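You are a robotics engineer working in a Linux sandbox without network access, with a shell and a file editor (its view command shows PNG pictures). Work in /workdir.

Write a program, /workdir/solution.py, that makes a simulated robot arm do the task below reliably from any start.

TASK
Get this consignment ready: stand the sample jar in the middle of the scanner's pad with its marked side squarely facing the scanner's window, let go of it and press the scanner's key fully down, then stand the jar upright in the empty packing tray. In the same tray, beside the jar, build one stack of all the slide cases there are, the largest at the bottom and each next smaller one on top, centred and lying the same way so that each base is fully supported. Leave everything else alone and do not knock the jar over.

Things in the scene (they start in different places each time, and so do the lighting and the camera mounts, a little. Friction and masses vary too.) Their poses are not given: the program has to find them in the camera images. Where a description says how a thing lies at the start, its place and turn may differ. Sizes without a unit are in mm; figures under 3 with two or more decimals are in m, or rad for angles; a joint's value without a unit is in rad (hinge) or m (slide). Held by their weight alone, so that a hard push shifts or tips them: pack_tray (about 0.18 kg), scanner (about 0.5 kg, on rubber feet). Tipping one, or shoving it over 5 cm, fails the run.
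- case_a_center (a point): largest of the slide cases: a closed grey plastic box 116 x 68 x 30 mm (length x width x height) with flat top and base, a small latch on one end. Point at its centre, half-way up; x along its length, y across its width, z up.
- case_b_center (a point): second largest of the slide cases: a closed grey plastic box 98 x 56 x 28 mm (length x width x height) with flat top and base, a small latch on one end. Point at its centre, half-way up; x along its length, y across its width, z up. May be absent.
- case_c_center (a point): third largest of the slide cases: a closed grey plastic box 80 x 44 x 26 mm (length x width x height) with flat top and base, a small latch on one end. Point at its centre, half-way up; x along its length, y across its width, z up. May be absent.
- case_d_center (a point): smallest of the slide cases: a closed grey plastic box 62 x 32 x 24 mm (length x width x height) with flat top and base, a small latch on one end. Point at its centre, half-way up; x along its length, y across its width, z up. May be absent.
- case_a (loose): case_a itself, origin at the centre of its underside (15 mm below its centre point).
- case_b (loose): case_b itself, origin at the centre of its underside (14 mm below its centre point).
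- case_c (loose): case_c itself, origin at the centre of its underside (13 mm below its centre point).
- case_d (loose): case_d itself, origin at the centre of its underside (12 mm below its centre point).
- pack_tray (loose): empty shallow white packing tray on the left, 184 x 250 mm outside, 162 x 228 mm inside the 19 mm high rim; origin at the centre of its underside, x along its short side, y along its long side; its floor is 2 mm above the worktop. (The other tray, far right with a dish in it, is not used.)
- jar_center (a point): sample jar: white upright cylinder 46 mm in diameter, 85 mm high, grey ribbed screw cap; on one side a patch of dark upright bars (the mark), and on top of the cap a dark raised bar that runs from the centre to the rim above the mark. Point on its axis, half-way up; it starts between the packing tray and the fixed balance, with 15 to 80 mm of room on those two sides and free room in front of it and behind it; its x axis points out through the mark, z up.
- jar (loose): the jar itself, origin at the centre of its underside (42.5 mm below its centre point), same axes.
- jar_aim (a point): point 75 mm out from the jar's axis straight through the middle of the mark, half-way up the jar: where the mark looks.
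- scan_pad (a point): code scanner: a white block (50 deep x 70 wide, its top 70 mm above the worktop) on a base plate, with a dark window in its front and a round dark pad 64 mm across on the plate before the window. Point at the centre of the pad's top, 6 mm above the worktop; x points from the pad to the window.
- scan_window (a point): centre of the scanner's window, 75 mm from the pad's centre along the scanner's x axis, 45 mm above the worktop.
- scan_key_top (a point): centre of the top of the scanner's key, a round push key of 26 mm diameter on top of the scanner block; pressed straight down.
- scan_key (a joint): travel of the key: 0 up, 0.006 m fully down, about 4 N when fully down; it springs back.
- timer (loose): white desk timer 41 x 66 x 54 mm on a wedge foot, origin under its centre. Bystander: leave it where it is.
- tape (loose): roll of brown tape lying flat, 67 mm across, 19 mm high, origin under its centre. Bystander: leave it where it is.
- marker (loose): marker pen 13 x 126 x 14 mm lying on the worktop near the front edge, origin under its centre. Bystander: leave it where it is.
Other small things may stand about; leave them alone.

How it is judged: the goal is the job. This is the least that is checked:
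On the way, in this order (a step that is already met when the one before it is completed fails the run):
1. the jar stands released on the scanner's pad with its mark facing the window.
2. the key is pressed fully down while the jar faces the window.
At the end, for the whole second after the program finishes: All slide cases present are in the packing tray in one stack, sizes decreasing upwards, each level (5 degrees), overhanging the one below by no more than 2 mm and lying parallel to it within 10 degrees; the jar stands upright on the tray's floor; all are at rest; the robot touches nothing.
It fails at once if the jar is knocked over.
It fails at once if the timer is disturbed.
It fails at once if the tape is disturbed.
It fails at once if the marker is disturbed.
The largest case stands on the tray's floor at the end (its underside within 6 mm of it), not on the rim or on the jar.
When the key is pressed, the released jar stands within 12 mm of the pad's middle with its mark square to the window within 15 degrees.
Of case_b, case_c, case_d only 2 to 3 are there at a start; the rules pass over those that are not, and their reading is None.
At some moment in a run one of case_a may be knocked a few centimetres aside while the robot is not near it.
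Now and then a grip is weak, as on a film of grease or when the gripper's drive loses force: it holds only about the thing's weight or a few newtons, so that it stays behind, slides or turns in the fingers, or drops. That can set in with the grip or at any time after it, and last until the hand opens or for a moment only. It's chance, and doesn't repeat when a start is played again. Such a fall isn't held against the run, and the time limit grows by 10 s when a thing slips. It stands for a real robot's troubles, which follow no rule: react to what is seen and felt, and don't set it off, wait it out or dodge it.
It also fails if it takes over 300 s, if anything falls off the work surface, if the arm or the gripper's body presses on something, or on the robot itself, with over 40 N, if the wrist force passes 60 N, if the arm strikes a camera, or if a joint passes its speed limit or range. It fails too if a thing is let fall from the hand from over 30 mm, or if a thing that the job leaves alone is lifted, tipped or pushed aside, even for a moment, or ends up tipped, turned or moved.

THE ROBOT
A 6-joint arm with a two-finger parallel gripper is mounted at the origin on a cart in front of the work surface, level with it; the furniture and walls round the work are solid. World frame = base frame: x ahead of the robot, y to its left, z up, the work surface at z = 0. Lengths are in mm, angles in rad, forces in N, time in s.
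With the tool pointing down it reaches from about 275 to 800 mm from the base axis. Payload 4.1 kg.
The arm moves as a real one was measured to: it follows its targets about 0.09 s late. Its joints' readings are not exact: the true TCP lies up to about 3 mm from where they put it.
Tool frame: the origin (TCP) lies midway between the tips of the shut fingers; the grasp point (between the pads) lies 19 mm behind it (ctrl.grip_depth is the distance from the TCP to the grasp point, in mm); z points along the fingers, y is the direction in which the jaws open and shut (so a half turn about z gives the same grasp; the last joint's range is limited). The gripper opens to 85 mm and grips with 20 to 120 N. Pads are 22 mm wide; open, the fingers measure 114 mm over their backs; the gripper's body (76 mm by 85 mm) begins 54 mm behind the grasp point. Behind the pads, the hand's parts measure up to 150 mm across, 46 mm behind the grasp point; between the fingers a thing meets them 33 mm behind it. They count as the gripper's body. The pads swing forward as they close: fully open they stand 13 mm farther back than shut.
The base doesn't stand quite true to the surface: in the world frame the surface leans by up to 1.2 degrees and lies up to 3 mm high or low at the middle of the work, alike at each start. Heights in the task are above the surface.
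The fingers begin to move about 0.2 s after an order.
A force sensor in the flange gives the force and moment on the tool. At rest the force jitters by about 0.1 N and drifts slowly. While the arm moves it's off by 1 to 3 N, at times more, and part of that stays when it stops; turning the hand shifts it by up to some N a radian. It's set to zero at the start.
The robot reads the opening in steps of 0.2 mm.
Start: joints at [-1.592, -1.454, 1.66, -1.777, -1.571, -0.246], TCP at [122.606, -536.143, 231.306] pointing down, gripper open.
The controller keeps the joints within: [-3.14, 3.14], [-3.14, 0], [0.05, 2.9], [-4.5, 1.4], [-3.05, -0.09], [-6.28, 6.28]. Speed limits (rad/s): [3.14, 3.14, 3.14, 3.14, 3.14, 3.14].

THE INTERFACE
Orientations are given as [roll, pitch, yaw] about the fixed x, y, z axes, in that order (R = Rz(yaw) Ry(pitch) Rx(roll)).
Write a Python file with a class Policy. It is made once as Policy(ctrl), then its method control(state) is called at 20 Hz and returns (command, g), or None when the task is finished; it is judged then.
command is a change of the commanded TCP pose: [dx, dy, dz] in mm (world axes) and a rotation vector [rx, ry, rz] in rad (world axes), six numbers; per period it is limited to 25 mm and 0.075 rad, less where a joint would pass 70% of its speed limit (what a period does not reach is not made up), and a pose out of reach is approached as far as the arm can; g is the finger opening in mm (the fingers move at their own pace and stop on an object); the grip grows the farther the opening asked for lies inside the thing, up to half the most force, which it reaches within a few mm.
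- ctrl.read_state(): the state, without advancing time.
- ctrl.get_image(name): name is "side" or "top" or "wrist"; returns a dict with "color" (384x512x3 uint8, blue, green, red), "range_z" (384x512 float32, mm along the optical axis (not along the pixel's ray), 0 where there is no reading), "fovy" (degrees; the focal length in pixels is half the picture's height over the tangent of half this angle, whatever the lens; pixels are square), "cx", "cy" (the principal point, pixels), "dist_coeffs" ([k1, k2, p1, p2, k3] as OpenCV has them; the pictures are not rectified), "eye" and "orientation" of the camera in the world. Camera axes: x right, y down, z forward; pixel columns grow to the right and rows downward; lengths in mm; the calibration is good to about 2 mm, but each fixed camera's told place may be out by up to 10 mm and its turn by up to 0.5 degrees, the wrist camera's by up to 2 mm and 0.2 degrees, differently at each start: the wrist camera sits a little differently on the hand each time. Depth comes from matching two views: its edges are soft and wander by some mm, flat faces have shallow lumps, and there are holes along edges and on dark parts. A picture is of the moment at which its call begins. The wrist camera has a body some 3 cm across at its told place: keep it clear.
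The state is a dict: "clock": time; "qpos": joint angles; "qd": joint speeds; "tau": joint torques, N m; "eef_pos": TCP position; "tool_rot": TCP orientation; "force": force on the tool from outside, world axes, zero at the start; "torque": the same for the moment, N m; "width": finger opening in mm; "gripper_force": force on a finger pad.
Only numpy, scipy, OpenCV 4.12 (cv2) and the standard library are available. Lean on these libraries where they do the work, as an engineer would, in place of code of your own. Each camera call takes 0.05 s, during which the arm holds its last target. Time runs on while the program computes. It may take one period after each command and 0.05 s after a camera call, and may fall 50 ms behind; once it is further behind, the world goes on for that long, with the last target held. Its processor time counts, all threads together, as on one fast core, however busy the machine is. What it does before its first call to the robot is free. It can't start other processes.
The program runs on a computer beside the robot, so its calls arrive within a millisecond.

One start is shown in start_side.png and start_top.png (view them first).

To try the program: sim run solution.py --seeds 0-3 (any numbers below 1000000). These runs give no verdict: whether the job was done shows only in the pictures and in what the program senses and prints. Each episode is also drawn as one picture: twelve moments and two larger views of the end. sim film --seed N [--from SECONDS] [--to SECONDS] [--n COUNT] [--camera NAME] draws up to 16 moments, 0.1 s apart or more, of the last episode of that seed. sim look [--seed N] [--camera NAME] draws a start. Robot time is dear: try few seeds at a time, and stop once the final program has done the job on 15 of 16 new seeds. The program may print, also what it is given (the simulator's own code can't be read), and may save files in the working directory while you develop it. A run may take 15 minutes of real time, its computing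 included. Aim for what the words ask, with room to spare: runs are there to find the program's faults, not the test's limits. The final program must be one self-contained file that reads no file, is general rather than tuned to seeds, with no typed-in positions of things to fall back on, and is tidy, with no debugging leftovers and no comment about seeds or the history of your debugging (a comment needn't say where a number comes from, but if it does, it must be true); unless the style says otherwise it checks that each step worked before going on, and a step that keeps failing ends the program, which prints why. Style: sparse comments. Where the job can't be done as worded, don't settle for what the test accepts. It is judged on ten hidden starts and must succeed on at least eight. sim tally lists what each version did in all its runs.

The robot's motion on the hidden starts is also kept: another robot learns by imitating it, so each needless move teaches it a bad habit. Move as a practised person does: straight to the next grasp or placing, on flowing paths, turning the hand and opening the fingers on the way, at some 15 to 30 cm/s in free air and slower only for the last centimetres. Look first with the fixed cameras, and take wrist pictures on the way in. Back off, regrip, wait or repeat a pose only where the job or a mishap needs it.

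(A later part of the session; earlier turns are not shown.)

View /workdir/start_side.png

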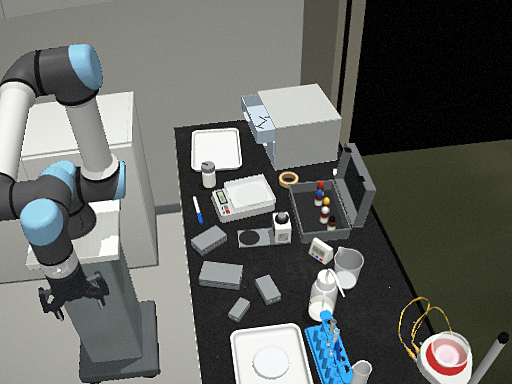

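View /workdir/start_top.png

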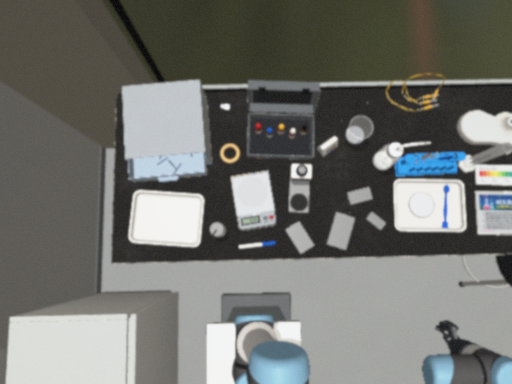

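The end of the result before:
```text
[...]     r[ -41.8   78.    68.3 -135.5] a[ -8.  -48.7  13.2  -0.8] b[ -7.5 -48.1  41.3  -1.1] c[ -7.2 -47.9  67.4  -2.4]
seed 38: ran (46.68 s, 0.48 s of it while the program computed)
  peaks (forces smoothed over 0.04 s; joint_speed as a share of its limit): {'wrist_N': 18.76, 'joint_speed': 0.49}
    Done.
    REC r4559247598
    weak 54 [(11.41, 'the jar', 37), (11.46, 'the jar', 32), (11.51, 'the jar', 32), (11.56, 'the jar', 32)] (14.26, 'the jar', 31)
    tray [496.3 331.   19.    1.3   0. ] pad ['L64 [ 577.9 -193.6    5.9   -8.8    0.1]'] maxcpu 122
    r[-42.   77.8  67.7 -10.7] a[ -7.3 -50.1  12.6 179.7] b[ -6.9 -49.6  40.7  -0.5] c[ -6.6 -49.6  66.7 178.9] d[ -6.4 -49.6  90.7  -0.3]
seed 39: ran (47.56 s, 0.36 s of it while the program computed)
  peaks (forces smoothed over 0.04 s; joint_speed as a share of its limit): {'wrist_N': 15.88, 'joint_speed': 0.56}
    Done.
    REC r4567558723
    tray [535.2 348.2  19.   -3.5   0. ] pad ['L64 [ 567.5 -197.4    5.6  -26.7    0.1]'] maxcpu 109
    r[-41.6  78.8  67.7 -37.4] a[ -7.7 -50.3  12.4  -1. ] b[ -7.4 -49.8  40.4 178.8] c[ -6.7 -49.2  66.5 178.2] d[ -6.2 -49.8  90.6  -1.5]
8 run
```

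```bash
cd /workdir && cat dev/p1.py
```

```bash
cd /workdir && sed -n 1,420p dev/p2.py
```

```bash
cd /workdir && sed -n '421,$p' dev/p2.py
```

```text
"""Scan the sample jar, then pack it and a stack of the slide cases in the tray.

Lengths are in mm. Poses are 4x4 matrices in the bench frame (the base frame, levelled
to the worktop). A thing's pose is that of the middle of its top face. The hand's pose
is the tool's with z turned up, so a hand that points straight down is a pure yaw.
"""
from collections import namedtuple
from itertools import product

import cv2
import numpy as np
from scipy.spatial.transform import Rotation

cv2.setNumThreads(1)


# ---------------------------------------------------------------- geometry

def pose(x=0.0, y=0.0, z=0.0, yaw=0.0, tilt=(0.0, 0.0)):
    c, s = np.cos(yaw), np.sin(yaw)
    m = np.array([[c, -s, 0, x], [s, c, 0, y], [0, 0, 1, z], [0, 0, 0, 1.0]])
    m[:3, :3] = cv2.Rodrigues(np.array([tilt[0], tilt[1], 0.0]))[0] @ m[:3, :3]
    return m


def euler_pose(position, angles):
    m = pose(*position)
    m[:3, :3] = Rotation.from_euler("xyz", angles).as_matrix()
    return m


def wrap(angle, period=2 * np.pi):
    return (angle + period / 2) % period - period / 2


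def tilt_to(normal):
    """The horizontal rotation vector that carries z onto a unit normal."""
    sine = np.hypot(normal[0], normal[1])
    return np.array([-normal[1], normal[0]]) * np.arctan2(sine, normal[2]) / max(sine, 1e-9)


def lean(m):
    return np.arccos(np.clip(m[2, 2], -1, 1))


def yaw_of(m):
    level = pose(tilt=tilt_to(m[:3, 2])).T @ m
    return np.arctan2(level[1, 0], level[0, 0])


def upright(m):
    return pose(*m[:3, 3], yaw_of(m))


def apply(m, points):
    return points @ m[:3, :3].T + m[:3, 3]


def apart(a, b):
    return np.hypot(*(a[:2, 3] - b[:2, 3]))


def misaligned(a, b):
    """The angle between two things' long axes."""
    return abs(wrap(yaw_of(a) - yaw_of(b), np.pi))


def grid(half_x, half_y, cell):
    nx, ny = int(np.ceil(half_x / cell)), int(np.ceil(half_y / cell))
    x, y = np.meshgrid(np.arange(-nx, nx + 1) * cell, np.arange(-ny, ny + 1) * cell)
    return np.dstack([x, y, np.zeros_like(x)]).astype(float)


def fit_plane(points, bands):
    """Pose of the plane through most of the points, fitted in ever narrower bands."""
    inliers = points
    for band in bands:
        centre = inliers.mean(0)
        normal = np.linalg.eigh(np.cov(inliers.T))[1][:, 0]
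        near = np.abs((points - centre) @ normal) < band
        if near.sum() < 10:
            break
        inliers = points[near]
    return pose(*centre, tilt=tilt_to(normal * np.sign(normal[2])))


class Outline:
    """A rectangle with rounded corners, or a disc."""

    def __init__(self, length, width, corner=0.0):
        self.length, self.width, self.corner = length, width, corner
        self.round = 2 * corner >= length
        self.radius = np.hypot(length / 2 - corner, width / 2 - corner) + corner
        if self.round:
            angle = np.linspace(0, 2 * np.pi, 64, endpoint=False)
            self.normals = np.c_[np.cos(angle), np.sin(angle), 0 * angle]
            self.rim = self.normals * corner
        else:
            along = np.linspace(-1, 1, 16)
            end = np.c_[np.full(16, length / 2), along * (width / 2 - corner - 3), 0 * along]
            side = np.c_[along * (length / 2 - corner - 3), np.full(16, width / 2), 0 * along]
            self.rim = np.vstack([end, side, -end, -side])
            self.normals = np.repeat([[1, 0, 0], [0, 1, 0], [-1, 0, 0], [0, -1, 0]], 16, 0)

    def distance(self, points):
        """Signed distance from the outline, negative inside."""
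        a = np.abs(points[..., 0]) - (self.length / 2 - self.corner)
        b = np.abs(points[..., 1]) - (self.width / 2 - self.corner)
        outside = np.hypot(np.maximum(a, 0), np.maximum(b, 0))
        return outside + np.minimum(np.maximum(a, b), 0) - self.corner

    def points(self, cell=4.0):
        inner = grid(self.length / 2, self.width / 2, cell).reshape(-1, 3)
        return np.vstack([inner[self.distance(inner) < 0], self.rim])


def disc(diameter):
    return Outline(diameter, diameter, diameter / 2)


class Thing:
    def __init__(self, name, face, height, top=None):
        self.name, self.face, self.height, self.top = name, face, height, top
        self.home, self.astray = None, False

    def edges(self):
        return np.vstack([self.face.rim, self.face.rim - [0, 0, self.height]])


CASES = (("case a", 116, 68, 30), ("case b", 98, 56, 28),
         ("case c", 80, 44, 26), ("case d", 62, 32, 24))
JAR_CAP, JAR_HEIGHT = disc(45), 85
TRAY_RIM, TRAY_HEIGHT, TRAY_FLOOR = Outline(184, 250, 24), 19, 2
PAD, PAD_HEIGHT = disc(64), 6
BLOCK, BLOCK_HEIGHT, PAD_TO_BLOCK = Outline(50, 70), 70, 100
KEY, KEY_TRAVEL = disc(26), 6
REACH, TALL = 800, 110


# ---------------------------------------------------------------- vision

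Fit = namedtuple("Fit", "pose score fill seen")
RING = 8.0


class View:
    """One rectified colour and depth picture, placed in the bench frame."""

    lenses = {}

    def __init__(self, name, image, world_to_bench):
        rows, cols = image["range_z"].shape
        self.focal = rows / 2 / np.tan(np.radians(image["fovy"]) / 2)
        self.centre = np.array([image["cx"], image["cy"]])
        if name not in self.lenses:
            k = np.array([[self.focal, 0, image["cx"]], [0, self.focal, image["cy"]], [0, 0, 1]])
            self.lenses[name] = cv2.initUndistortRectifyMap(
                k, np.asarray(image["dist_coeffs"], float), None, k, (cols, rows), cv2.CV_32FC1)
        blue, green, red = cv2.split(image["color"])
        grey = cv2.max(cv2.max(blue, green), red).astype(np.float32)
        self.grey = cv2.remap(grey, *self.lenses[name], cv2.INTER_LINEAR)
        depth = cv2.remap(image["range_z"], *self.lenses[name], cv2.INTER_NEAREST)
        self.depth = cv2.medianBlur(depth, 3)
        self.pose = world_to_bench @ euler_pose(image["eye"], image["orientation"])
        self.cell, self.band = (2.0, 4.5) if name == "wrist" else (3.0, 10.0)

    def cloud(self, step):
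        """Points seen and their grey values."""
        depth = self.depth[::step, ::step]
        v, u = np.nonzero(depth)
        rays = np.c_[(np.c_[u, v] * step - self.centre) / self.focal, np.ones(len(u))]
        return apply(self.pose, rays * depth[v, u, None]), self.grey[v * step, u * step]

    def sample(self, frame, points):
        """Grey value, and height of what is seen over the frame's plane, at a 2-D array of its points."""
        to_camera = np.linalg.inv(self.pose) @ frame
        p = apply(to_camera, points)
        z = np.maximum(p[..., 2], 1.0)
        pixels = (p[..., :2] / z[..., None] * self.focal + self.centre).astype(np.float32)
        depth = cv2.remap(self.depth, pixels, None, cv2.INTER_NEAREST)
        rise = (1 - depth / z) * -(to_camera[:3, 2] @ to_camera[:3, 3])
        rise[depth == 0] = np.nan
        return cv2.remap(self.grey, pixels, None, cv2.INTER_LINEAR), rise

    def worktop(self):
        """The frame that lies in the dark worktop, or None if too little of it is seen."""
        points, grey = self.cloud(3)
        near = (np.abs(points[:, 2]) < 30) & (np.hypot(*points[:, :2].T) < REACH) & (points[:, 0] > 250)
        if near.sum() < 1000:
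            return None
        dark = near & (grey < 1.5 * np.percentile(grey[near], 20) + 8)
        plane = fit_plane(points[dark], self.band * np.array([2, 1, 0.6, 0.5, 0.5]))
        normal = plane[:3, 2]
        return pose(z=plane[:3, 3] @ normal / normal[2], tilt=tilt_to(normal))


def raised(view, grey, rise):
    """Evidence for a face that stands above its surroundings: 1 on it, -1 off it, 0 if hidden."""
    return (np.abs(rise) < view.band) * 1.0 - (rise <= -view.band)


def bright(view, grey, rise):
    """Evidence for a white thing on the dark worktop."""
    shown = rise < view.band
    return np.clip((grey - np.mean(np.percentile(grey, [5, 95]))) / 30, -1, 1) * shown


def dark(view, grey, rise):
    """Evidence for a dark patch on a lighter plate."""
    shown = np.abs(rise) < view.band + PAD_HEIGHT
    if not shown.any():
        return 0.0 * grey
    low = np.percentile(grey[shown], 25)
    return np.clip((1.3 * low + 8 - grey) / 10, -1, 1) * shown


def match(view, guess, face, reach, turn=0.0, evidence=raised):
    """Best place of an outline in the guess's plane, within `reach` and `turn` of the guess.

    `score` is the agreement inside it and in a ring round it, `fill` that in its core alone
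    (both -1 to 1), and `seen` the share of it that was not hidden.
    """
    half = face.radius + RING
    field = evidence(view, *view.sample(guess, grid(half + reach, half + reach, view.cell)))
    field = field.astype(np.float32)
    cells = grid(half, half, view.cell)
    steps = 0 if face.round else int(np.ceil(turn * face.radius / (2.2 * view.cell)))
    best = None
    for angle in np.linspace(-turn, turn, 2 * steps + 1) if steps else [0.0]:
        distance = face.distance(apply(pose(yaw=-angle), cells))
        kernel = np.where(distance < 0, 1, -0.7 * (distance < RING)).astype(np.float32)
        scores = cv2.matchTemplate(field, kernel, cv2.TM_CCORR)
        _, score, _, place = cv2.minMaxLoc(scores)
        if best is None or score > best[0]:
            best = score, place, angle, distance
    _, (u, v), angle, distance = best
    covered = field[v:v + len(cells), u:u + len(cells)]
    inside, ring = covered[distance < 0], covered[(distance >= 0) & (distance < RING)]
    score = (inside.mean() - ring.mean()) / 2
    seen = (np.abs(inside).mean() + np.abs(ring).mean()) / 2
    core = covered[distance < -1.5 * view.cell]
    x, y = (np.array([u, v]) - (len(scores) - 1) / 2) * view.cell
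    return Fit(guess @ pose(x, y, 0, angle), score / max(seen, 0.05), core.sum() / max(np.abs(core).sum(), 1), seen)


def settle(view, frame, face):
    """Move a frame into the plane of the face that it nearly lies on."""
    cells = grid(face.length / 2, face.width / 2, 1.5)
    _, rise = view.sample(frame, cells)
    on = (face.distance(cells) < -4) & (np.abs(rise) < 1.5 * view.band)
    if on.sum() < 40:
        return frame
    plane = fit_plane(np.c_[cells[on][:, :2], rise[on]], [3, 1.5, 1.0, 1.0])
    normal = plane[:3, 2]
    return frame @ pose(z=plane[:3, 3] @ normal / normal[2], tilt=tilt_to(normal))


def on_surface(view, frame):
    """Raise or lower a frame to what is seen at its middle."""
    rise = view.sample(frame, grid(6, 6, 2))[1]
    near = np.abs(rise) < 15
    return frame @ pose(z=np.median(rise[near])) if near.any() else frame


def snap(view, frame, face, height=0.0):
    """Slide and turn a frame in its plane until the outline lies on the picture's edges.

    Given the height of the body under the face, the foot of its near sides counts too.
    """
    pitch = view.cell / 8
    offsets = np.arange(-32, 33) * pitch
    rim, normals = face.rim, face.normals
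    eye = (np.linalg.inv(frame) @ view.pose)[:3, 3]
    near = (np.sum((eye - rim) * normals, 1) * height > view.cell * eye[2])
    rim, normals = np.vstack([rim, rim[near] - [0, 0, height]]), np.vstack([normals, normals[near]])
    grey, rise = view.sample(frame, rim[:, None] + normals[:, None] * offsets[:, None])
    slope = np.abs(cv2.Sobel(cv2.GaussianBlur(grey, (11, 1), 2), -1, 1, 0, ksize=1))
    crest = slope >= cv2.dilate(slope, np.ones((1, 7), np.uint8))
    gains = cv2.GaussianBlur(crest * slope / (slope + 2), (25, 1), 3.5) * 9
    shown = (rise[:64, :16] < view.band).any(1) & ~(rise[:64, 20:-20] > view.band + 2).any(1)
    gains[~np.r_[shown, shown[near]]] = 0
    if height:
        on_face = (np.abs(rise[:64]) < 0.6 * view.band) * 1.0 - (rise[:64] < -0.6 * view.band)
        gains[:64] += shown[:, None] * np.cumsum(on_face, 1) * 0.12
    lever = np.cross(rim, normals)[:, 2] / face.radius
    response = np.c_[normals[:, :2], lever] / pitch
    best = np.zeros(3)
    for step in (view.cell / 3, view.cell / 12):
        ticks = np.arange(-5, 6) * step
        tries = best + np.stack(np.meshgrid(ticks, ticks, [0] if face.round else ticks), -1).reshape(-1, 3)
        index = np.clip(np.rint(tries @ response.T).astype(int) + 32, 0, 64)
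        gain = gains[np.arange(len(gains)), index].sum(1)
        best = tries[np.argmax(gain - 0.1 * np.sum(tries ** 2, 1) / view.cell)]
    return frame @ pose(best[0], best[1], 0, best[2] / face.radius)


def find_mark(view, cap, least_contrast=0.22):
    """The cap's frame with x along its dark bar, or None if the bar can't be made out."""
    angles = np.radians(np.arange(0, 360, 2.0))
    along = np.c_[np.cos(angles), np.sin(angles), 0 * angles][:, None]
    across = np.cross([0, 0, 1], along) * 2.5 * view.cell
    strips = [view.sample(cap @ pose(z=1.5), along * np.arange(6.0, 19)[:, None] + side * across)
              for side in (0, -1, 1)]
    (bar, left, right), rises = zip(*strips)
    shown = ~(np.array(rises) > view.band + 3).any(0)
    contrast = np.sum((1 - bar / (np.minimum(left, right) + 1)) * shown, 1) / np.maximum(shown.sum(1), 8)
    best = np.argmax(contrast)
    if contrast[best] <= least_contrast:
        return None
    turn = wrap(angles - angles[best])
    weight = np.maximum(contrast - contrast[best] / 2, 0) * (np.abs(turn) < 0.5)
    return cap @ pose(yaw=angles[best] + np.average(turn, weights=weight))


def locate(view, guess, face, reach, turn=0.0, evidence=raised, least_seen=0.55, height=0.0):
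    """Precise pose of a face near a guess, or None."""
    fit = match(view, guess, face, reach, turn, evidence)
    if fit.score < 0.6 or fit.fill < 0.85 or fit.seen < least_seen:
        return None
    return snap(view, settle(view, fit.pose, face), face, height)


def patches(view, height, mask_of, least_area, most_area):
    """Poses, x along the longer side, of the patches of a mask in a level plane within reach."""
    frame = pose(0.7 * REACH, 0, height)
    cells = grid(0.35 * REACH, 0.8 * REACH, view.cell)
    mask = mask_of(*view.sample(frame, cells)).astype(np.uint8)
    mask = cv2.morphologyEx(mask, cv2.MORPH_OPEN, np.ones((3, 3), np.uint8))
    for contour in cv2.findContours(mask, cv2.RETR_EXTERNAL, cv2.CHAIN_APPROX_SIMPLE)[0]:
        (u, v), (a, b), degrees = cv2.minAreaRect(contour)
        if least_area < (a + 1) * (b + 1) * view.cell ** 2 < most_area:
            x, y, _ = cells[0, 0] + np.array([u, v, 0]) * view.cell
            found = frame @ pose(x, y, 0, np.radians(degrees + (90 if b > a else 0)))
            if np.hypot(*found[:2, 3]) < REACH:
                yield found


def survey_tray(view):
    fits = [match(view, patch @ pose(yaw=np.pi / 2), TRAY_RIM, 30, 0.2, bright) for patch in patches(
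        view, TRAY_HEIGHT, lambda grey, rise: (grey > 150) & (rise < view.band), 30000, 70000)]
    fits = [fit for fit in fits if fit.score > 0.6]
    if not fits:
        return None
    leftmost = max(fits, key=lambda fit: fit.pose[1, 3]).pose
    return snap(view, pose(*leftmost[:3, 3], wrap(yaw_of(leftmost), np.pi)), TRAY_RIM)


def survey_jar(view, tray):
    def free_standing(view, grey, rise):
        return (np.abs(rise) < view.band) * 1.0 - (rise < -2 * view.band)

    fits = [match(view, patch, JAR_CAP, 9, evidence=free_standing) for patch in patches(
        view, JAR_HEIGHT, lambda grey, rise: np.abs(rise) < view.band, 900, 3600)]
    fits = [fit for fit in fits if fit.score > 0.6 and apart(fit.pose, tray) < 330]
    best = max(fits, key=lambda fit: fit.score * fit.seen, default=None)
    if best is None:
        return None
    cap = snap(view, best.pose, JAR_CAP)
    marked = find_mark(view, cap, 0.0)
    return cap if marked is None else marked


def survey_scanner(view):
    """Poses of the pad (x towards the window) and of the key's top, or None."""
    def housing(view, grey, rise):
        return ((rise > -view.band) & (rise < 35)) * 1.0 - (rise <= -view.band)

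    cells = grid(48, 44, 2.0) + [10, 0, 0]
    plate = (np.abs(cells[..., 1]) < BLOCK.width / 2) & (cells[..., 0] > -35) & (PAD.distance(cells) > 0)
    found = []
    for patch in patches(view, BLOCK_HEIGHT, lambda grey, rise: (rise > -7) & (rise < 35), 2000, 5500):
        fit = match(view, patch @ pose(yaw=np.pi / 2), BLOCK, 9, 0.8, housing)
        if fit.score < 0.5:
            continue
        block = snap(view, fit.pose, BLOCK)
        for turn in np.add.outer([0, np.pi], np.arange(-0.4, 0.4, 0.01)).ravel():
            pad = block @ pose(yaw=turn) @ pose(-PAD_TO_BLOCK, 0, PAD_HEIGHT - BLOCK_HEIGHT)
            found.append((np.corrcoef(view.sample(pad, cells)[0].ravel(), plate.ravel())[0, 1], pad))
    likeness, pad = max(found, key=lambda entry: entry[0], default=(0, None))
    if likeness < 0.45:
        return None
    return pad, on_surface(view, pad @ pose(PAD_TO_BLOCK, 0, BLOCK_HEIGHT + 15))


def survey_cases(view):
    """The slide cases that lie on the worktop, largest first."""
    cases = [Thing(name, Outline(length, width), height) for name, length, width, height in CASES]
    level = np.mean([case.height for case in cases])
    worktop = np.percentile(view.grey, 20)

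    def lid(grey, rise):
        return (np.abs(rise) < 12) & (grey > worktop + 15)

    def evidence(view, grey, rise):
        low, high = np.percentile(grey, 15), np.median(grey[lid(grey, rise)])
        shade = np.clip((2 * grey - low - high) / (high - low) * 3, -1, 1)
        return np.where(rise < -20, -1, np.where(rise < 12, shade, 0))

    fits = []
    for patch in patches(view, level, lid, 1200, 11000):
        fit, case = max(((match(view, patch @ pose(z=case.height - level), case.face, 6, 0.15, evidence), case)
                         for case in cases), key=lambda pair: pair[0].score * pair[0].seen * pair[0].fill)
        fits.append((fit.score * fit.seen * fit.fill, fit.pose, case))
    for score, top, case in sorted(fits, key=lambda entry: -entry[0]):
        if score > 0.62 and case.top is None:
            case.top = snap(view, top, case.face)
    return [case for case in cases if case.top is not None]
```

```text


def survey_obstacles(view, loose):
    """Top points of everything within reach that stands on the worktop, except the loose things."""
    points, grey = view.cloud(1)
    keep = (points[:, 2] > np.where(grey > np.percentile(view.grey, 20) + 25, 8, 20)) & (points[:, 2] < 400)
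    points = points[keep & (points[:, 0] > 250) & (np.hypot(*points[:, :2].T) < REACH + 150)]
    for thing in loose:
        points = points[thing.face.distance(apply(np.linalg.inv(thing.top), points)) > 10]
    points = points[np.argsort(-points[:, 2])]
    cells = np.rint(points[:, :2] / 5).astype(int)
    points = points[np.unique(cells[:, 0] * 1000 + cells[:, 1], return_index=True)[1]]
    # Thin upright walls read too low, and a tilted hand can meet them below their top.
    tall = points[:, 2] > TALL
    points[tall, 2] += 25
    return np.vstack([points, points[tall] * [1, 1, 0.62]])


def find_in_hand(view, hand, thing, expected, width):
    """Pose of the held thing in the hand's frame, or None."""
    top = locate(view, hand @ expected, thing.face, 8, least_seen=0.45, height=thing.height)
    if top is None:
        points = apply(np.linalg.inv(hand), view.cloud(3)[0])
        x, y, z = points.T
        between = (np.abs(y) < width / 2 - 6) & (np.abs(x) < thing.face.radius + 15) & (z > -25) & (z < 55)
        plane = main_plane(points[between], 1.0)
        if plane is not None:
            guess = hand @ plane @ pose(yaw=yaw_of(expected))
            top = locate(view, guess, thing.face, 40, least_seen=0.3, height=thing.height)
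    return None if top is None else np.linalg.inv(hand) @ top


def strange_points(view, obstacles, hand):
    """The largest clump of points that belongs neither to a known thing nor to the robot."""
    points = view.cloud(3 if view.cell < 3 else 1)[0]
    in_hand = apply(np.linalg.inv(hand), points)
    robot = (in_hand[:, 2] > -8) & (np.hypot(*in_hand[:, :2].T) < 100)
    keep = (points[:, 2] > 2 * view.band - 3) & (points[:, 2] < 150) & (points[:, 0] > 250) & ~robot
    points = points[keep & (np.hypot(*points[:, :2].T) < REACH)]

    def cells(p):
        return tuple(np.clip(np.rint(p[:, :2] / 5).astype(int) + [0, 200], 0, 399).T)

    known = np.zeros((400, 400), np.float32)
    np.maximum.at(known, cells(obstacles), obstacles[:, 2])
    known = cv2.dilate(known, np.ones((5, 5), np.uint8))
    points = points[points[:, 2] > known[cells(points)] + 9]
    mask = np.zeros((400, 400), np.uint8)
    mask[cells(points)] = 1
    mask = cv2.morphologyEx(mask, cv2.MORPH_OPEN, np.ones((2, 2), np.uint8))
    count, labels, stats, _ = cv2.connectedComponentsWithStats(mask)
    if count < 2:
        return points[:0]
    return points[labels[cells(points)] == 1 + np.argmax(stats[1:, cv2.CC_STAT_AREA])]


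def main_plane(points, most_lean):
    """Pose of the plane, leaning no more than given, that holds most of the points."""
    if len(points) < 40:
        return None
    rng = np.random.default_rng(0)
    points = points[rng.permutation(len(points))[:1500]]
    a, b, c = points[rng.integers(len(points), size=(3, 150))]
    normals = np.cross(b - a, c - a)
    normals /= np.linalg.norm(normals, axis=1, keepdims=True) + 1e-9
    near = np.abs(normals @ points.T - np.sum(normals * a, 1, keepdims=True)) < 1.5
    near[np.abs(normals[:, 2]) < np.cos(most_lean)] = False
    inliers = points[near[np.argmax(near.sum(1))]]
    return fit_plane(inliers, [1.5, 1.5]) if len(inliers) > 30 else None


# ---------------------------------------------------------------- the hand and its motion

PERIOD = 0.05
SPEED, CLIMB, TURN_RATE, ACCELERATION = 260.0, 200.0, 1.25, 1000.0
TOOL_TO_HAND = np.diag([1.0, -1.0, -1.0, 1.0])
FULLY_OPEN, MOST_TILT = 85.0, 0.5
HEADING = -np.pi  # the preferred yaw: the wrist camera on the robot's side, away from tall things
FIRM = 42.0  # N on a pad; a sound grip gives about 60


def tip_setback(opening):
    """How far the finger tips stand behind the TCP, as the 57 mm links swing out."""
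    return 57 * (0.9956 - np.sqrt(1 - (opening / 114 - 0.094) ** 2))


def hand_parts(opening):
    """Boxes round fingers, knuckles, body and camera: x from, x to, half width, underside."""
    tips, half = tip_setback(opening), opening / 2
    return [(-11, 11, half + 14.5, tips), (-19, 19, half + 31, tips + 42),
            (-39, 39, 44, 70), (-19, 19, 75, 78), (39, 90, 25, 124)]


def headroom(hand, parts, obstacles, margin):
    """Least gap between the parts' undersides and the obstacles within `margin` of their sides."""
    x, y, z = apply(np.linalg.inv(hand), obstacles).T
    y = np.abs(y)
    return min(bottom - z[(x > x0 - margin) & (x < x1 + margin) & (y < half + margin)].max(initial=-1e3)
               for x0, x1, half, bottom in parts)


def to_vector(m, near_yaw):
    yaw = near_yaw + wrap(yaw_of(m) - near_yaw)
    return np.r_[m[:3, 3], yaw if -5.3 < yaw < 1.5 else HEADING + wrap(yaw - HEADING), tilt_to(m[:3, 2])]


def to_pose(vector):
    return pose(*vector[:4], vector[4:])


class Stroke:
    """A displacement [x, y, z, yaw, tilt] at steady speed between two smooth ramps."""

    def __init__(self, delta, start, speed=SPEED, ramp=0.45, least_time=0.0, bow=np.zeros(6)):
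        length = np.hypot(np.linalg.norm(delta[:3]), 2.5 * np.linalg.norm(bow))
        length = max(length, np.linalg.norm(delta[3:]) * speed / TURN_RATE)
        self.delta, self.start, self.bow = delta, start, bow
        self.ramp = np.clip(np.sqrt(1.5 * length / ACCELERATION), min(0.12, ramp), ramp)
        self.span = max(length / speed, self.ramp, least_time - self.ramp)
        self.end = start + self.span + self.ramp

    def progress(self, time):
        def run_up(t):
            u = np.clip(t / self.ramp, 0, 1)
            return self.ramp * (u ** 3 - u ** 4 / 2) + np.maximum(t - self.ramp, 0)

        return (run_up(time - self.start) - run_up(time - self.start - self.span)) / self.span

    def offset(self, share):
        return np.multiply.outer(share, self.delta) + np.multiply.outer(np.sin(np.pi * share), self.bow)


def vertical(dz):
    return np.array([0, 0, dz, 0, 0, 0.0])


class Motion:
    """The hand's path: a sum of strokes that overlap in time, and so round its corners."""

    def __init__(self, origin):
        self.origin, self.strokes, self.time = origin, [], 0.0

    def at(self, time):
        still = np.multiply.outer(np.ones_like(time), self.origin)
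        return sum((s.offset(s.progress(time)) for s in self.strokes), still)

    @property
    def goal(self):
        return sum((s.delta for s in self.strokes), self.origin)

    @property
    def end(self):
        return max([s.end for s in self.strokes] + [self.time])

    def add(self, stroke):
        self.strokes.append(stroke)
        return stroke

    def advance(self, seconds):
        self.time += seconds
        self.origin = sum((s.delta for s in self.strokes if s.end <= self.time), self.origin)
        self.strokes = [s for s in self.strokes if s.end > self.time]

    def brake(self, seconds):
        here = self.at(self.time)
        velocity = (self.at(self.time + 0.01) - here) / 0.01
        coast = Stroke(velocity * seconds, self.time - seconds)
        coast.ramp = coast.span = seconds
        coast.end = self.time + seconds
        self.origin, self.strokes = here - coast.delta / 2, [coast]

    def arc(self, target, bow, shares, least_heights):
        """Rise, cross and sink to a target, no lower than given at each share of the way."""
        start = self.goal
        level = (target - start) * [1, 1, 0, 1, 1, 1]
        way = Stroke(level, 0).span * SPEED if np.abs(level).max() > 0.05 else 0.0
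        peak = max(least_heights.max() if way else -np.inf, start[2], target[2])
        self.add(Stroke(vertical(peak - start[2]), self.time, CLIMB, 0.35))
        times = self.time + np.arange(0, 12, PERIOD / 2)
        heights = self.at(times)[:, 2]

        def clears(cross, heights):
            share = cross.progress(times)
            moving = (share * way > 1) & ((1 - share) * way > 1)
            return np.all(heights[moving] > np.interp(share[moving], shares, least_heights) - 1)

        cross = Stroke(level, self.time, bow=bow)
        while not clears(cross, heights):
            cross = Stroke(level, cross.start + PERIOD / 2, bow=bow)
        drop, begin = vertical(target[2] - peak), cross.start
        while True:
            sink = Stroke(drop, begin, CLIMB, 0.35, least_time=cross.end - begin)
            if clears(cross, heights + sink.progress(times) * drop[2]):
                break
            begin += PERIOD
        return max(self.add(cross).end, self.add(sink).end - 0.1)


class Mishap(Exception):
    """A step went wrong and may be tried again."""


class GiveUp(Exception):
    """The job can't go on."""


Load = namedtuple("Load", "thing in_hand width grasp opening")


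class Arm:
    """Moves, grips and looks. Methods that take time are generators of commands."""

    def __init__(self, ctrl, state):
        self.ctrl, self.state, self.clock = ctrl, state, state["clock"]
        self.world_to_bench = np.eye(4)
        self.commanded = self.hand
        self.motion = Motion(to_vector(self.hand, 0.0))
        self.opening, self.load = FULLY_OPEN, None
        self.weak_periods = self.falters = 0

    @property
    def hand(self):
        return self.world_to_bench @ euler_pose(self.state["eef_pos"], self.state["tool_rot"]) @ TOOL_TO_HAND

    @property
    def time(self):
        return self.motion.time

    def level(self, worktop):
        """Lay the bench frame into a measured worktop without a jolt."""
        before = self.motion.at(self.time)
        change = np.linalg.inv(worktop)
        jump = to_vector(change @ to_pose(before), before[3]) - before
        self.world_to_bench = change @ self.world_to_bench
        self.motion.origin = self.motion.origin + jump
        self.motion.add(Stroke(-jump, self.time, least_time=0.7))

    def tick(self, lead=0.0):
        clock = self.ctrl.read_state()["clock"]
        self.motion.advance(np.clip(clock - self.clock, PERIOD, 2 * PERIOD))
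        self.clock = clock
        bench_to_world = np.linalg.inv(self.world_to_bench)
        target = bench_to_world @ to_pose(self.motion.at(self.time + lead))
        shift = target[:3, 3] - self.commanded[:3, 3]
        turn = Rotation.from_matrix(target[:3, :3] @ self.commanded[:3, :3].T).as_rotvec()
        length, angle = np.linalg.norm(shift), np.linalg.norm(turn)
        swing = angle + length / np.hypot(*target[:2, 3])
        # The controller drops what a period can't reach, so each step stays inside its limits.
        step = np.r_[shift, turn] / max(1.0, length / 24, angle / 0.073, swing / 0.105)
        self.commanded[:3, 3] += step[:3]
        self.commanded[:3, :3] = Rotation.from_rotvec(step[3:]).as_matrix() @ self.commanded[:3, :3]
        self.state = yield step, self.opening
        if self.load:
            self.watch_grip()

    def watch_grip(self):
        thing, top = self.load.thing, self.hand @ self.load.in_hand
        just_lifted = apart(top, thing.top) < 25
        self.weak_periods = self.weak_periods + 1 if self.state["gripper_force"] < FIRM else 0
        self.falters += self.weak_periods == 1
        if self.state["width"] < self.load.width - 4:
            self.load = None
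            if not just_lifted or top[2, 3] > thing.top[2, 3] + 60:
                thing.top, thing.astray = top, True
            raise Mishap(f"{thing.name} slipped out of the fingers")
        if self.weak_periods == 3 and just_lifted:
            raise Mishap(f"the grip on {thing.name} is weak")

    def until(self, time):
        while self.time < time - 1e-6:
            yield from self.tick()

    def look(self):
        """Take a wrist picture, half a step ahead since the target stands still meanwhile."""
        yield from self.tick(lead=PERIOD / 2)
        return View("wrist", self.ctrl.get_image("wrist"), self.world_to_bench)

    def clearance(self, hand, obstacles, eaves, margin):
        """Headroom of the hand and its load. The load is low enough to pass under `eaves`."""
        parts = hand_parts(self.load.width if self.load else max(self.opening, self.state["width"]))
        gap = headroom(hand, parts, eaves, margin)
        if self.load:
            x, y, z = apply(self.load.in_hand, self.load.thing.edges()).T
            parts.append((x.min() - 3, x.max() + 3, np.abs(y).max(), z.min()))
        return min(gap, headroom(hand, parts, obstacles, margin), hand[2, 3] + min(part[3] for part in parts))

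    def travel(self, goal, obstacles, eaves, straight_up=0.0):
        """Set off for a pose on an arc over the obstacles; returns the time of arrival."""
        start = self.motion.goal
        target = to_vector(goal, start[3])
        way = np.linalg.norm((target - start)[:2]) + 60 * np.linalg.norm((target - start)[3:])
        low, high = np.minimum(start, target)[:2] - 150, np.maximum(start, target)[:2] + 115
        obstacles = obstacles[np.all((obstacles[:, :2] > low) & (obstacles[:, :2] < high), 1)]
        shares = np.linspace(0, 1, int(way / 15) + 2)
        routes = []
        for inward in (0, 40, 80):
            bow = np.array([-inward, 0, 0, 0, 0, 0.0])
            heights = []
            for share, on_way in zip(shares, start + Stroke(target - start, 0, bow=bow).offset(shares)):
                from_end = way * min(share, 1 - share)
                gap = self.clearance(to_pose(on_way), obstacles, eaves, min(18, 3 + 0.2 * from_end))
                heights.append(on_way[2] - gap + min(32, 12 + 0.3 * from_end))
            heights[0] = max(heights[0], start[2] + straight_up)
            routes.append((max(heights) + inward / 2, bow, np.array(heights)))
            # Only something tall is worth going round, on the robot's side, rather than over.
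            if max(heights) < TALL + 65 or way < 200:
                break
        _, bow, heights = min(routes, key=lambda route: route[0])
        return self.motion.arc(target, bow, shares, heights)

    def correct(self, goal):
        """Blend a change of goal into the motion; returns its size and when it is complete."""
        delta = to_vector(goal, self.motion.goal[3]) - self.motion.goal
        size = np.linalg.norm(delta[:2]) + 40 * np.linalg.norm(delta[3:])
        return size, self.motion.add(Stroke(delta, self.time, 0.6 * SPEED, least_time=0.3)).end

    def glide(self, goal, speed=CLIMB):
        delta = to_vector(goal, self.motion.goal[3]) - self.motion.goal
        self.motion.add(Stroke(delta, self.time, speed, 0.35))
        return self.motion.end

    def sink(self, goal):
        """Lower the load to a pose; stops short and returns False if it slips or meets something."""
        end, falters, push = self.glide(goal, 0.6 * CLIMB), self.falters, self.state["force"][2]
        while self.time < end - 0.15:
            yield from self.tick()
            if self.falters != falters or self.state["force"][2] > push + 8:
                self.motion.origin, self.motion.strokes = to_vector(self.hand, self.motion.goal[3]), []
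                return False
        return True

    def feel_down(self, depth, speed, force):
        """Creep down until the push from below has grown by `force`; returns whether it did."""
        readings = [self.state["force"][2]]
        end = self.motion.add(Stroke(vertical(-depth), self.time, speed, 0.1)).end
        while self.time < end + 0.15:
            yield from self.tick()
            if self.state["force"][2] > np.median(readings) + force:
                self.motion.brake(0.02)
                return True
            readings.append(self.state["force"][2])
        return False

    def fingers(self, opening):
        """Order an opening and wait until the fingers have reached it or closed on something."""
        self.opening = opening
        start, width = self.time, self.state["width"]
        while abs(width - opening) > 2 and self.time < start + 1.5:
            yield from self.tick()
            moved, width = abs(self.state["width"] - width), self.state["width"]
            if opening < width and moved < 0.5 and (self.state["gripper_force"] > FIRM or self.time > start + 0.6):
                break

    def grip(self, thing, grasp, opening):
        """Close on a thing, and again if the grip is weak."""
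        for _ in range(3):
            yield from self.fingers(thing.face.width - 15)
            if abs(self.state["width"] - thing.face.width) > 5:
                break
            if self.state["gripper_force"] > FIRM:
                self.load = Load(thing, np.linalg.inv(grasp), self.state["width"], grasp, opening)
                self.weak_periods = 0
                return
            yield from self.fingers(opening)
        yield from self.fingers(opening)
        thing.astray = True
        raise Mishap(f"the fingers got no firm hold of {thing.name}")

    def hand_to_rest(self, top):
        """The hand pose that rests the load with its top at a level pose, however it hangs."""
        thing, in_hand, width = self.load[:3]
        hand = top @ np.linalg.inv(in_hand)
        tilt = tilt_to(hand[:3, 2]) * min(1.0, MOST_TILT / max(lean(hand), 1e-6))
        hand = pose(yaw=yaw_of(hand), tilt=tilt)
        tips = np.array([[x, y * width / 2, tip_setback(width) - 1] for x in (-11, 11) for y in (-1, 1)])
        lowest = apply(hand, np.vstack([apply(in_hand, thing.edges()), tips]))[:, 2].min()
        middle = apply(hand @ in_hand, np.array([0, 0, -thing.height / 2]))
        return pose(*(top[:2, 3] - middle[:2]), top[2, 3] - thing.height - lowest) @ hand


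# ---------------------------------------------------------------- the job

HOVER = 32.0
JAR_GRIP = 30.0
# Places on the tray's floor, far enough apart that a knock to the stack can't reach the jar.
JAR_PLACE = pose(-42, 78, TRAY_FLOOR - TRAY_HEIGHT)
STACK_PLACE = pose(-8, -46, TRAY_FLOOR - TRAY_HEIGHT)
TRIES = 10


class Job:
    def __init__(self, ctrl, state):
        self.ctrl, self.arm = ctrl, Arm(ctrl, state)
        self.levelled = self.registered = self.stack_disturbed = False

    def run(self):
        self.survey()
        yield from self.attempt("stand the jar on the pad", self.present_jar)
        yield from self.attempt("press the key", self.press_key)
        yield from self.attempt("pack the jar", self.pack_jar)
        for _ in range(4 * len(self.cases)):
            yield from self.attempt("build the stack", self.add_to_stack)
            if len(self.stack()) == len(self.cases):
                yield from self.arm.until(self.arm.motion.end + 0.1)
                return
        raise GiveUp("the stack keeps coming out crooked")

    def attempt(self, what, step):
        for _ in range(TRIES):
            try:
                return (yield from step())
            except Mishap as mishap:
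                reason = mishap
                self.note(reason)
                self.arm.motion.brake(0.25)
        raise GiveUp(f"could not {what}: {reason}")

    def note(self, text):
        print(f"{self.arm.state['clock']:.1f} s: {text}")
```

```text
    # ---- what is where

    def survey(self):
        for _ in range(3):
            view = View("top", self.ctrl.get_image("top"), np.eye(4))
            worktop = view.worktop()
            if worktop is None:
                raise GiveUp("the worktop can't be made out")
            self.overhead = np.linalg.inv(worktop)
            view.pose = self.overhead @ view.pose
            self.tray, scanner, self.cases = survey_tray(view), survey_scanner(view), survey_cases(view)
            cap = None if self.tray is None else survey_jar(view, self.tray)
            enough = len(self.cases) >= 3 and self.cases[0].name == CASES[0][0]
            found = {"tray": self.tray, "jar": cap, "scanner": scanner, "cases": enough or None}
            missing = [name for name, place in found.items() if place is None]
            if not missing:
                self.jar = Thing("the jar", JAR_CAP, JAR_HEIGHT, cap)
                self.pad, self.key = scanner
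                fixed = survey_obstacles(view, [self.jar] + self.cases)
                over_tray = TRAY_RIM.distance(apply(np.linalg.inv(self.tray), fixed)) < 45
                overhanging = over_tray & (fixed[:, 2] > 70)
                self.fixed, self.eaves = fixed[~overhanging], fixed[overhanging]
                return
        raise GiveUp(f"the top camera does not show the {', '.join(missing)}")

    def register(self, shift):
        """Move all that the top camera found to where the wrist camera sees it."""
        self.overhead = shift @ self.overhead
        self.tray, self.pad, self.key = shift @ self.tray, shift @ self.pad, shift @ self.key
        self.fixed, self.eaves = apply(shift, self.fixed), apply(shift, self.eaves)
        for case in self.cases:
            case.top = shift @ case.top
        self.registered = True

    def glance(self, case):
        """See with the top camera whether a case on the worktop has been moved."""
        yield from self.arm.tick(lead=PERIOD / 2)
        for found in survey_cases(View("top", self.ctrl.get_image("top"), self.overhead)):
            if found.name == case.name and (apart(case.top, found.top) > 8 or misaligned(case.top, found.top) > 0.15):
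                self.note(f"{case.name} has moved by {apart(case.top, found.top):.0f} mm")
                case.top = found.top
        yield from self.arm.tick()

    def obstacles(self, *ignored):
        held = self.arm.load and self.arm.load.thing
        loose = [thing for thing in [self.jar] + self.cases if thing not in ignored and thing is not held]
        return np.vstack([self.fixed] + [apply(thing.top, thing.face.points()) for thing in loose])

    def crowding(self, hand, opening, *ignored):
        """A cost for the hand standing near things; over 5 it may touch them."""
        obstacles = np.vstack([self.obstacles(*ignored), self.eaves])
        obstacles = obstacles[np.hypot(*(obstacles[:, :2] - hand[:2, 3]).T) < 130]
        parts = hand_parts(opening)
        return sum(cost for margin, cost in ((12, 0.3), (8, 0.5), (5, 1.5), (2, 5), (-1, 20))
                   if headroom(hand, parts, obstacles, margin) < margin / 2 + 1)

    def sight(self, view, thing, guess=None, reach=30, turn=0.3, least_seen=0.5):
        """Update a thing's pose from a wrist picture; returns whether it was seen."""
        top = locate(view, thing.top if guess is None else guess, thing.face, reach, turn,
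                     least_seen=least_seen, height=thing.height)
        if top is None:
            return False
        marked = find_mark(view, top) if thing is self.jar else None
        if marked is not None:
            top = marked
        if not self.registered:
            self.register(pose(*(top - thing.top)[:2, 3]))
        thing.top, thing.astray = upright(top) if lean(top) < 0.04 else top, False
        return True

    def follow(self, view, thing, least_seen=0.5):
        """Sight a thing, looking farther afield for one that may have been knocked."""
        knockable = thing is self.cases[0] or thing in self.stack()
        return self.sight(view, thing, least_seen=least_seen) or (
            knockable and self.sight(view, thing, reach=70, turn=0.6, least_seen=least_seen))

    def check_load(self, view):
        """Update the held thing's pose in the hand; returns how far it has moved."""
        arm = self.arm
        thing, expected, width = arm.load[:3]
        in_hand = find_in_hand(view, arm.hand, thing, expected, width)
        if in_hand is None:
            return 0.0
        marked = find_mark(view, arm.hand @ in_hand) if thing is self.jar else None
        if marked is not None:
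            in_hand = np.linalg.inv(arm.hand) @ marked
        arm.load = arm.load._replace(in_hand=in_hand)
        moved = np.linalg.norm((in_hand - expected)[:3, 3]) + 30 * abs(lean(in_hand) - lean(expected))
        if moved > 3.5:
            self.note(f"{thing.name} has moved in the fingers")
        return moved

    def search(self, thing):
        """Find a thing that was dropped or knocked away."""
        arm = self.arm
        opening = arm.opening = arm.opening if arm.load else FULLY_OPEN
        obstacles, self.stack_disturbed = self.obstacles(thing), True
        known = np.vstack([obstacles, self.eaves])
        where, height = thing.top[:2, 3], max(arm.motion.goal[2], 150 if arm.load else 110)
        for camera in ("top", "side", None):
            viewpoint = pose(where[0], where[1] - (110 if arm.load else 0), height, arm.motion.goal[3])
            viewpoint[2, 3] += max(0.0, 15 - arm.clearance(viewpoint, obstacles, self.eaves, 12))
            arrival = arm.travel(viewpoint, obstacles, self.eaves, straight_up=20)
            if not arm.load:
                yield from arm.fingers(opening)
            yield from arm.until(arrival - 0.1)
            view = yield from arm.look()
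            points = strange_points(view, known, arm.hand)
            plane = main_plane(points, 0.7)
            yield from arm.tick()
            if plane is not None and self.sight(view, thing, plane, 36, np.pi / 2):
                return
            if len(points) < 40 and camera:
                frame = self.overhead if camera == "top" else arm.world_to_bench
                points = strange_points(View(camera, self.ctrl.get_image(camera), frame), known, arm.hand)
            if len(points):
                where = points[:, :2].mean(0)
            height = 190
        raise GiveUp(f"{thing.name} can't be found")

    # ---- picking and placing

    def approach(self, above, see, straight_up=0.0):
        """Fly to a pose that pictures taken on the way in keep correcting.

        Returns, as the hand is about to arrive, whether `see` made out the goal.
        """
        arm = self.arm
        arrival = arm.travel(above(), self.obstacles(), self.eaves, straight_up)
        if not self.levelled:
            yield from arm.until(arrival - 1.4)
            worktop = (yield from arm.look()).worktop()
            if worktop is not None:
                arm.level(worktop)
                self.levelled = True
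        early = [arm.time + 0.35, arrival - 0.75, arrival - 0.55] if arm.load else [arrival - 0.6]
        moments = sorted(moment for moment in early if arm.time + 0.1 < moment < arrival - 0.5) + [arrival - 0.35]
        seen, extra, falters = False, 0, arm.falters
        while moments:
            while arm.time < moments[0] and arm.falters == falters:
                yield from arm.tick()
            if arm.falters == falters:
                moments.pop(0)
            else:
                yield from arm.until(arm.time + 0.1)
            falters = arm.falters
            view = yield from arm.look()
            slid = self.check_load(view) if arm.load else 0.0
            seen_now = arrival - arm.time < 1.0 and see(view)
            seen = seen_now or (seen and arm.load is not None)
            size = 0.0
            if seen_now or slid > 1.5:
                size, end = arm.correct(above())
                arrival = max(arrival, end)
            if size > 35 and not arm.load:
                raise Mishap("the goal has moved")
            if not moments and (size > 6 or not seen or arm.falters != falters) and extra < 2:
                extra += 1
                moments.append(max(arrival - 0.25, arm.time + 0.15))
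        yield from arm.until(arrival - 0.3)
        return seen

    def pick(self, thing, choose_grasp):
        """Grip a thing, unless it is held already."""
        arm = self.arm
        if arm.load and arm.weak_periods and apart(arm.hand, thing.top) < 120:
            yield from self.regrip()
        if arm.load:
            return
        if thing.astray:
            yield from self.search(thing)
        planned = thing.top
        grasp, opening = choose_grasp()
        arm.opening = opening
        if apart(arm.hand, thing.top) < 60:
            yield from arm.fingers(opening)
        if not (yield from self.approach(lambda: thing.top @ pose(z=HOVER - grasp[2, 3]) @ grasp,
                                         lambda view: self.follow(view, thing))):
            thing.astray = True
            raise Mishap(f"{thing.name} is not where it was")
        crowding = self.crowding(thing.top @ grasp, opening, thing)
        if crowding > 5 and apart(planned, thing.top) > 5:
            raise Mishap(f"{thing.name} has moved and needs another grasp")
        if crowding > 20:
            raise GiveUp(f"there is no room for the fingers beside {thing.name}")
        yield from arm.fingers(opening)
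        yield from arm.until(arm.glide(thing.top @ grasp) - 0.15)
        yield from arm.grip(thing, grasp, opening)
        if thing.home is None:
            thing.home = upright(thing.top)

    def regrip(self):
        """Put a weakly held thing back where it stood, and take hold of it afresh."""
        arm = self.arm
        thing, _, _, grasp, opening = arm.load
        origin = upright(thing.top)
        yield from self.set_down(lambda: origin, lambda view: True, 0.0)
        if self.sight((yield from arm.look()), thing) and apart(thing.top, origin) < 5 and lean(thing.top) < 0.05:
            yield from arm.until(arm.glide(thing.top @ grasp) - 0.15)
            yield from arm.grip(thing, grasp, opening)
        else:
            yield from arm.until(arm.glide(to_pose(arm.motion.goal) @ pose(z=45)) - 0.2)

    def set_down(self, spot, see, straight_up):
        """Carry the load until its top is at `spot()`, set it down by touch and let go.

        Returns False, with the load still held, if `see` missed the place.
        """
        arm = self.arm
        thing, opening = arm.load.thing, arm.load.opening

        def over(gap):
            return pose(z=gap) @ arm.hand_to_rest(spot())

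        if not (yield from self.approach(lambda: over(25), see, straight_up)):
            return False
        for _ in range(3):
            if (yield from arm.sink(over(3))):
                break
            self.note(f"{thing.name} slipped or touched early")
            yield from arm.until(arm.time + 0.1)
            self.check_load((yield from arm.look()))
        else:
            raise Mishap(f"{thing.name} can't be lowered")
        touched = yield from arm.feel_down(9, 12, 2.5 if arm.weak_periods else 4.5)
        if not touched and not arm.weak_periods:
            raise Mishap(f"nothing was felt under {thing.name}")
        thing.top, arm.load = spot(), None
        yield from arm.fingers(opening)
        return True

    def put(self, spot, see=lambda view: True):
        """Set the load down and lift away; returns a picture of it, or None if the place was missed."""
        arm = self.arm
        thing, depth = arm.load.thing, -arm.load.grasp[2, 3]
        if not (yield from self.set_down(spot, see, depth + 3)):
            return None
        arm.glide(to_pose(arm.motion.goal) @ pose(z=depth + 18))
        yield from arm.until(arm.time + 0.15)
        view = yield from arm.look()
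        if not self.sight(view, thing):
            thing.astray = True
            raise Mishap(f"{thing.name} did not stay where it was put")
        return view

    def roomiest(self, thing, options):
        """The grasp and opening, out of (cost, grasp, opening), that cost least with their crowding."""
        best = np.inf, None, None
        for cost, grasp, opening in sorted(options, key=lambda option: option[0]):
            if cost >= best[0]:
                break
            cost += self.crowding(thing.top @ grasp, opening, thing)
            if cost < best[0]:
                best = cost, grasp, opening
        return best[1:]

    def jar_grasp(self, turn):
        """A grasp of the cap that suits a turn of the jar afterwards; tilted or shallow if cramped."""
        top, now, options = self.jar.top, self.arm.motion.goal[3], []
        haste = 1.0 if apart(top, self.arm.hand) < 200 else 0.1
        for yaw in now + np.radians(np.arange(-180, 181, 15)):
            swing = max(abs(yaw - HEADING), abs(yaw + turn - HEADING))
            for depth, pitch, extra in ((JAR_GRIP, 0, 0), (22, 0, 0.9), (JAR_GRIP, 0.3, 1.2), (22, 0.3, 2)):
                grasp = pose(z=-depth, yaw=yaw - yaw_of(top)) @ pose(-19 * np.sin(pitch), tilt=(0, pitch))
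                options.append((haste * abs(yaw - now) + 0.4 * swing + extra, grasp, JAR_CAP.width + 18))
        return self.roomiest(self.jar, options)

    def case_grasp(self, case):
        """A grasp across a case with little turning; off its middle, narrow or shallow if cramped."""
        now, options = self.arm.motion.goal[3], []
        width, deep = case.face.width, case.height - 5
        shifts = np.linspace(-1, 1, 5) * (case.face.length / 2 - 18)
        for shift, flip, (overlap, spare, extra) in product(shifts, (0, np.pi), ((deep, 16, 0), (deep, 9, 0.7), (9, 16, 6))):
            grasp = pose(shift, 0, -overlap - tip_setback(width), flip)
            yaw = yaw_of(case.top @ grasp)
            turning = abs(wrap(yaw - now)) + 1.5 * abs(wrap(yaw - yaw_of(self.tray) - HEADING))
            options.append((0.4 * turning + abs(shift) / 12 + extra, grasp, width + spare))
        return self.roomiest(case, options)

    # ---- the steps

    def present_jar(self):
        def see_pad(view):
            pad = locate(view, self.pad, PAD, 12, evidence=dark, least_seen=0.4)
            if pad is not None:
                self.key = pose(*(pad - self.pad)[:2, 3]) @ self.key
                self.pad = upright(pad)
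            return True

        def turn():
            return wrap(yaw_of(self.pad) - yaw_of(self.jar.top))

        yield from self.pick(self.jar, lambda: self.jar_grasp(turn()))
        view = yield from self.put(lambda: self.pad @ pose(z=JAR_HEIGHT), see_pad)
        if find_mark(view, self.jar.top) is None:
            raise Mishap("the jar's mark can't be made out")
        if apart(self.jar.top, self.pad) > 5 or abs(turn()) > 0.12:
            raise Mishap("the jar does not stand square in the middle of the pad")

    def press_key(self):
        arm = self.arm
        yaw = arm.motion.goal[3]

        def see_key(view):
            key = locate(view, on_surface(view, self.key), KEY, 8)
            if key is not None:
                self.key = upright(key)
            return key is not None

        def over(gap):
            return pose(*self.key[:2, 3], self.key[2, 3] + gap, yaw)

        yield from arm.until(arm.motion.end - 0.3)
        arm.opening = 0.0
        if not (yield from self.approach(lambda: over(25), see_key)):
            raise Mishap("the key can't be made out")
        yield from arm.fingers(0.0)
        yield from arm.until(arm.glide(over(-2.5)) - 0.05)
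        stopped = yield from arm.feel_down(9, 9, 5)
        yield from arm.until(arm.time + 0.1)
        depth = self.key[2, 3] - arm.hand[2, 3]
        if not stopped or depth < KEY_TRAVEL - 2.5:
            raise Mishap(f"the key did not meet its stop ({depth:.1f} mm down)")

    def pack_jar(self):
        arm, jar = self.arm, self.jar
        yield from self.pick(jar, lambda: self.jar_grasp(0.0))
        place, now = self.tray @ JAR_PLACE @ pose(z=JAR_HEIGHT), arm.motion.goal[3]

        def cost(yaw):
            hand = pose(*place[:2, 3], place[2, 3] - JAR_GRIP, yaw)
            return self.crowding(hand, arm.load.opening) + 0.2 * abs(yaw - now) + 0.25 * abs(yaw - HEADING)

        yaw = min(now + np.radians(np.arange(-180, 181, 15)), key=cost)
        yield from self.put(lambda: pose(*place[:3, 3], yaw + yaw_of(arm.load.in_hand)))
        if apart(jar.top, place) > 7 or abs(jar.top[2, 3] - place[2, 3]) > 5 or lean(jar.top) > 0.06:
            raise Mishap("the jar does not stand at its place in the tray")

    def stack(self):
        """The cases that lie as they should in the tray, from the bottom up; none if the hand can't add to them."""
        sound, held = [], self.arm.load and self.arm.load.thing
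        for case in self.cases:
            base = sound[-1].top if sound else self.tray @ pose(z=TRAY_FLOOR - TRAY_HEIGHT)
            underside = apply(np.linalg.inv(base) @ case.top, case.face.rim - [0, 0, case.height])
            extent = np.abs(underside).max(0)
            if sound:
                allowed = case.face.length / 2 + 6, case.face.width / 2 + 4.5, 4
            else:
                allowed = TRAY_RIM.length / 2 + 6, TRAY_RIM.width / 2 + 6, 5
            if case is held or np.any(extent > allowed):
                break
            sound.append(case)
        if 0 < len(sound) < len(self.cases):
            hand = pose(*sound[-1].top[:3, 3], HEADING + wrap(yaw_of(sound[-1].top), np.pi))
            neighbours = np.vstack([apply(self.jar.top, JAR_CAP.points()), self.eaves])
            if headroom(hand, hand_parts(self.cases[len(sound)].face.width + 16), neighbours, 4) < 3:
                return []
        return sound

    def lying_like(self, base, case):
        """The top pose of the held case when it lies on a base, parallel to it, with least turning."""
        heading = yaw_of(self.tray) + HEADING + yaw_of(self.arm.load.in_hand)
        return pose(*base[:2, 3], base[2, 3] + case.height, heading + wrap(yaw_of(base) - heading, np.pi))

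    def set_aside(self, case):
        """Take a case back to the worktop, so that those under it can be put right."""
        self.note(f"setting {case.name} aside")
        yield from self.pick(case, lambda: self.case_grasp(case))
        yield from self.put(lambda: self.lying_like(case.home @ pose(z=-case.height), case))

    def add_to_stack(self):
        arm, sound = self.arm, self.stack()
        if sound and sound[-1].astray:
            yield from self.search(sound[-1])
            sound = self.stack()
        if len(sound) == len(self.cases):
            return
        case = self.cases[len(sound)]
        for other in reversed(self.cases[len(sound) + 1:]):
            if (arm.load and arm.load.thing is other) or apart(other.top, self.tray) < 120:
                return (yield from self.set_aside(other))

        def see_stack(view):
            before = sound[-1].top
            if not self.follow(view, sound[-1], least_seen=0.28):
                return close_by
            change = sound[-1].top @ np.linalg.inv(before)
            if apart(before, sound[-1].top) > 4:
                self.note(f"the stack has moved by {apart(before, sound[-1].top):.0f} mm")
                self.stack_disturbed = True
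            for lower in sound[:-1]:
                lower.top = change @ lower.top
            if self.stack() != sound:
                raise Mishap("the stack no longer lies well")
            return True

        if case.home is None:
            yield from self.glance(case)
        yield from self.pick(case, lambda: self.case_grasp(case))
        if not sound:
            yield from self.put(lambda: self.lying_like(self.tray @ STACK_PLACE, case))
            return
        close_by = apart(sound[-1].top, arm.hand) < 150
        view = yield from self.put(lambda: self.lying_like(sound[-1].top, case), see_stack)
        if view is None:
            sound[-1].astray = True
            raise Mishap("the stack is not where it was")
        for lower in sound if self.stack_disturbed else []:
            yield from arm.tick()
            ledge = match(view, lower.top, lower.face, 16, 0.15)
            if ledge.fill > 0.85 and ledge.seen > 0.3:
                top = snap(view, ledge.pose, lower.face, lower.height)
                if apart(top, lower.top) > 4 or misaligned(top, lower.top) > 0.06:
                    lower.top = top
        self.stack_disturbed = False


class Policy:
    def __init__(self, ctrl):
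        self.ctrl, self.steps = ctrl, None

    def control(self, state):
        try:
            if self.steps is None:
                self.job = Job(self.ctrl, state)
                self.steps = self.job.run()
                return next(self.steps)
            return self.steps.send(state)
        except StopIteration:
            print("Done.")
        except GiveUp as reason:
            print(f"Stopped: {reason}")
        return None
```

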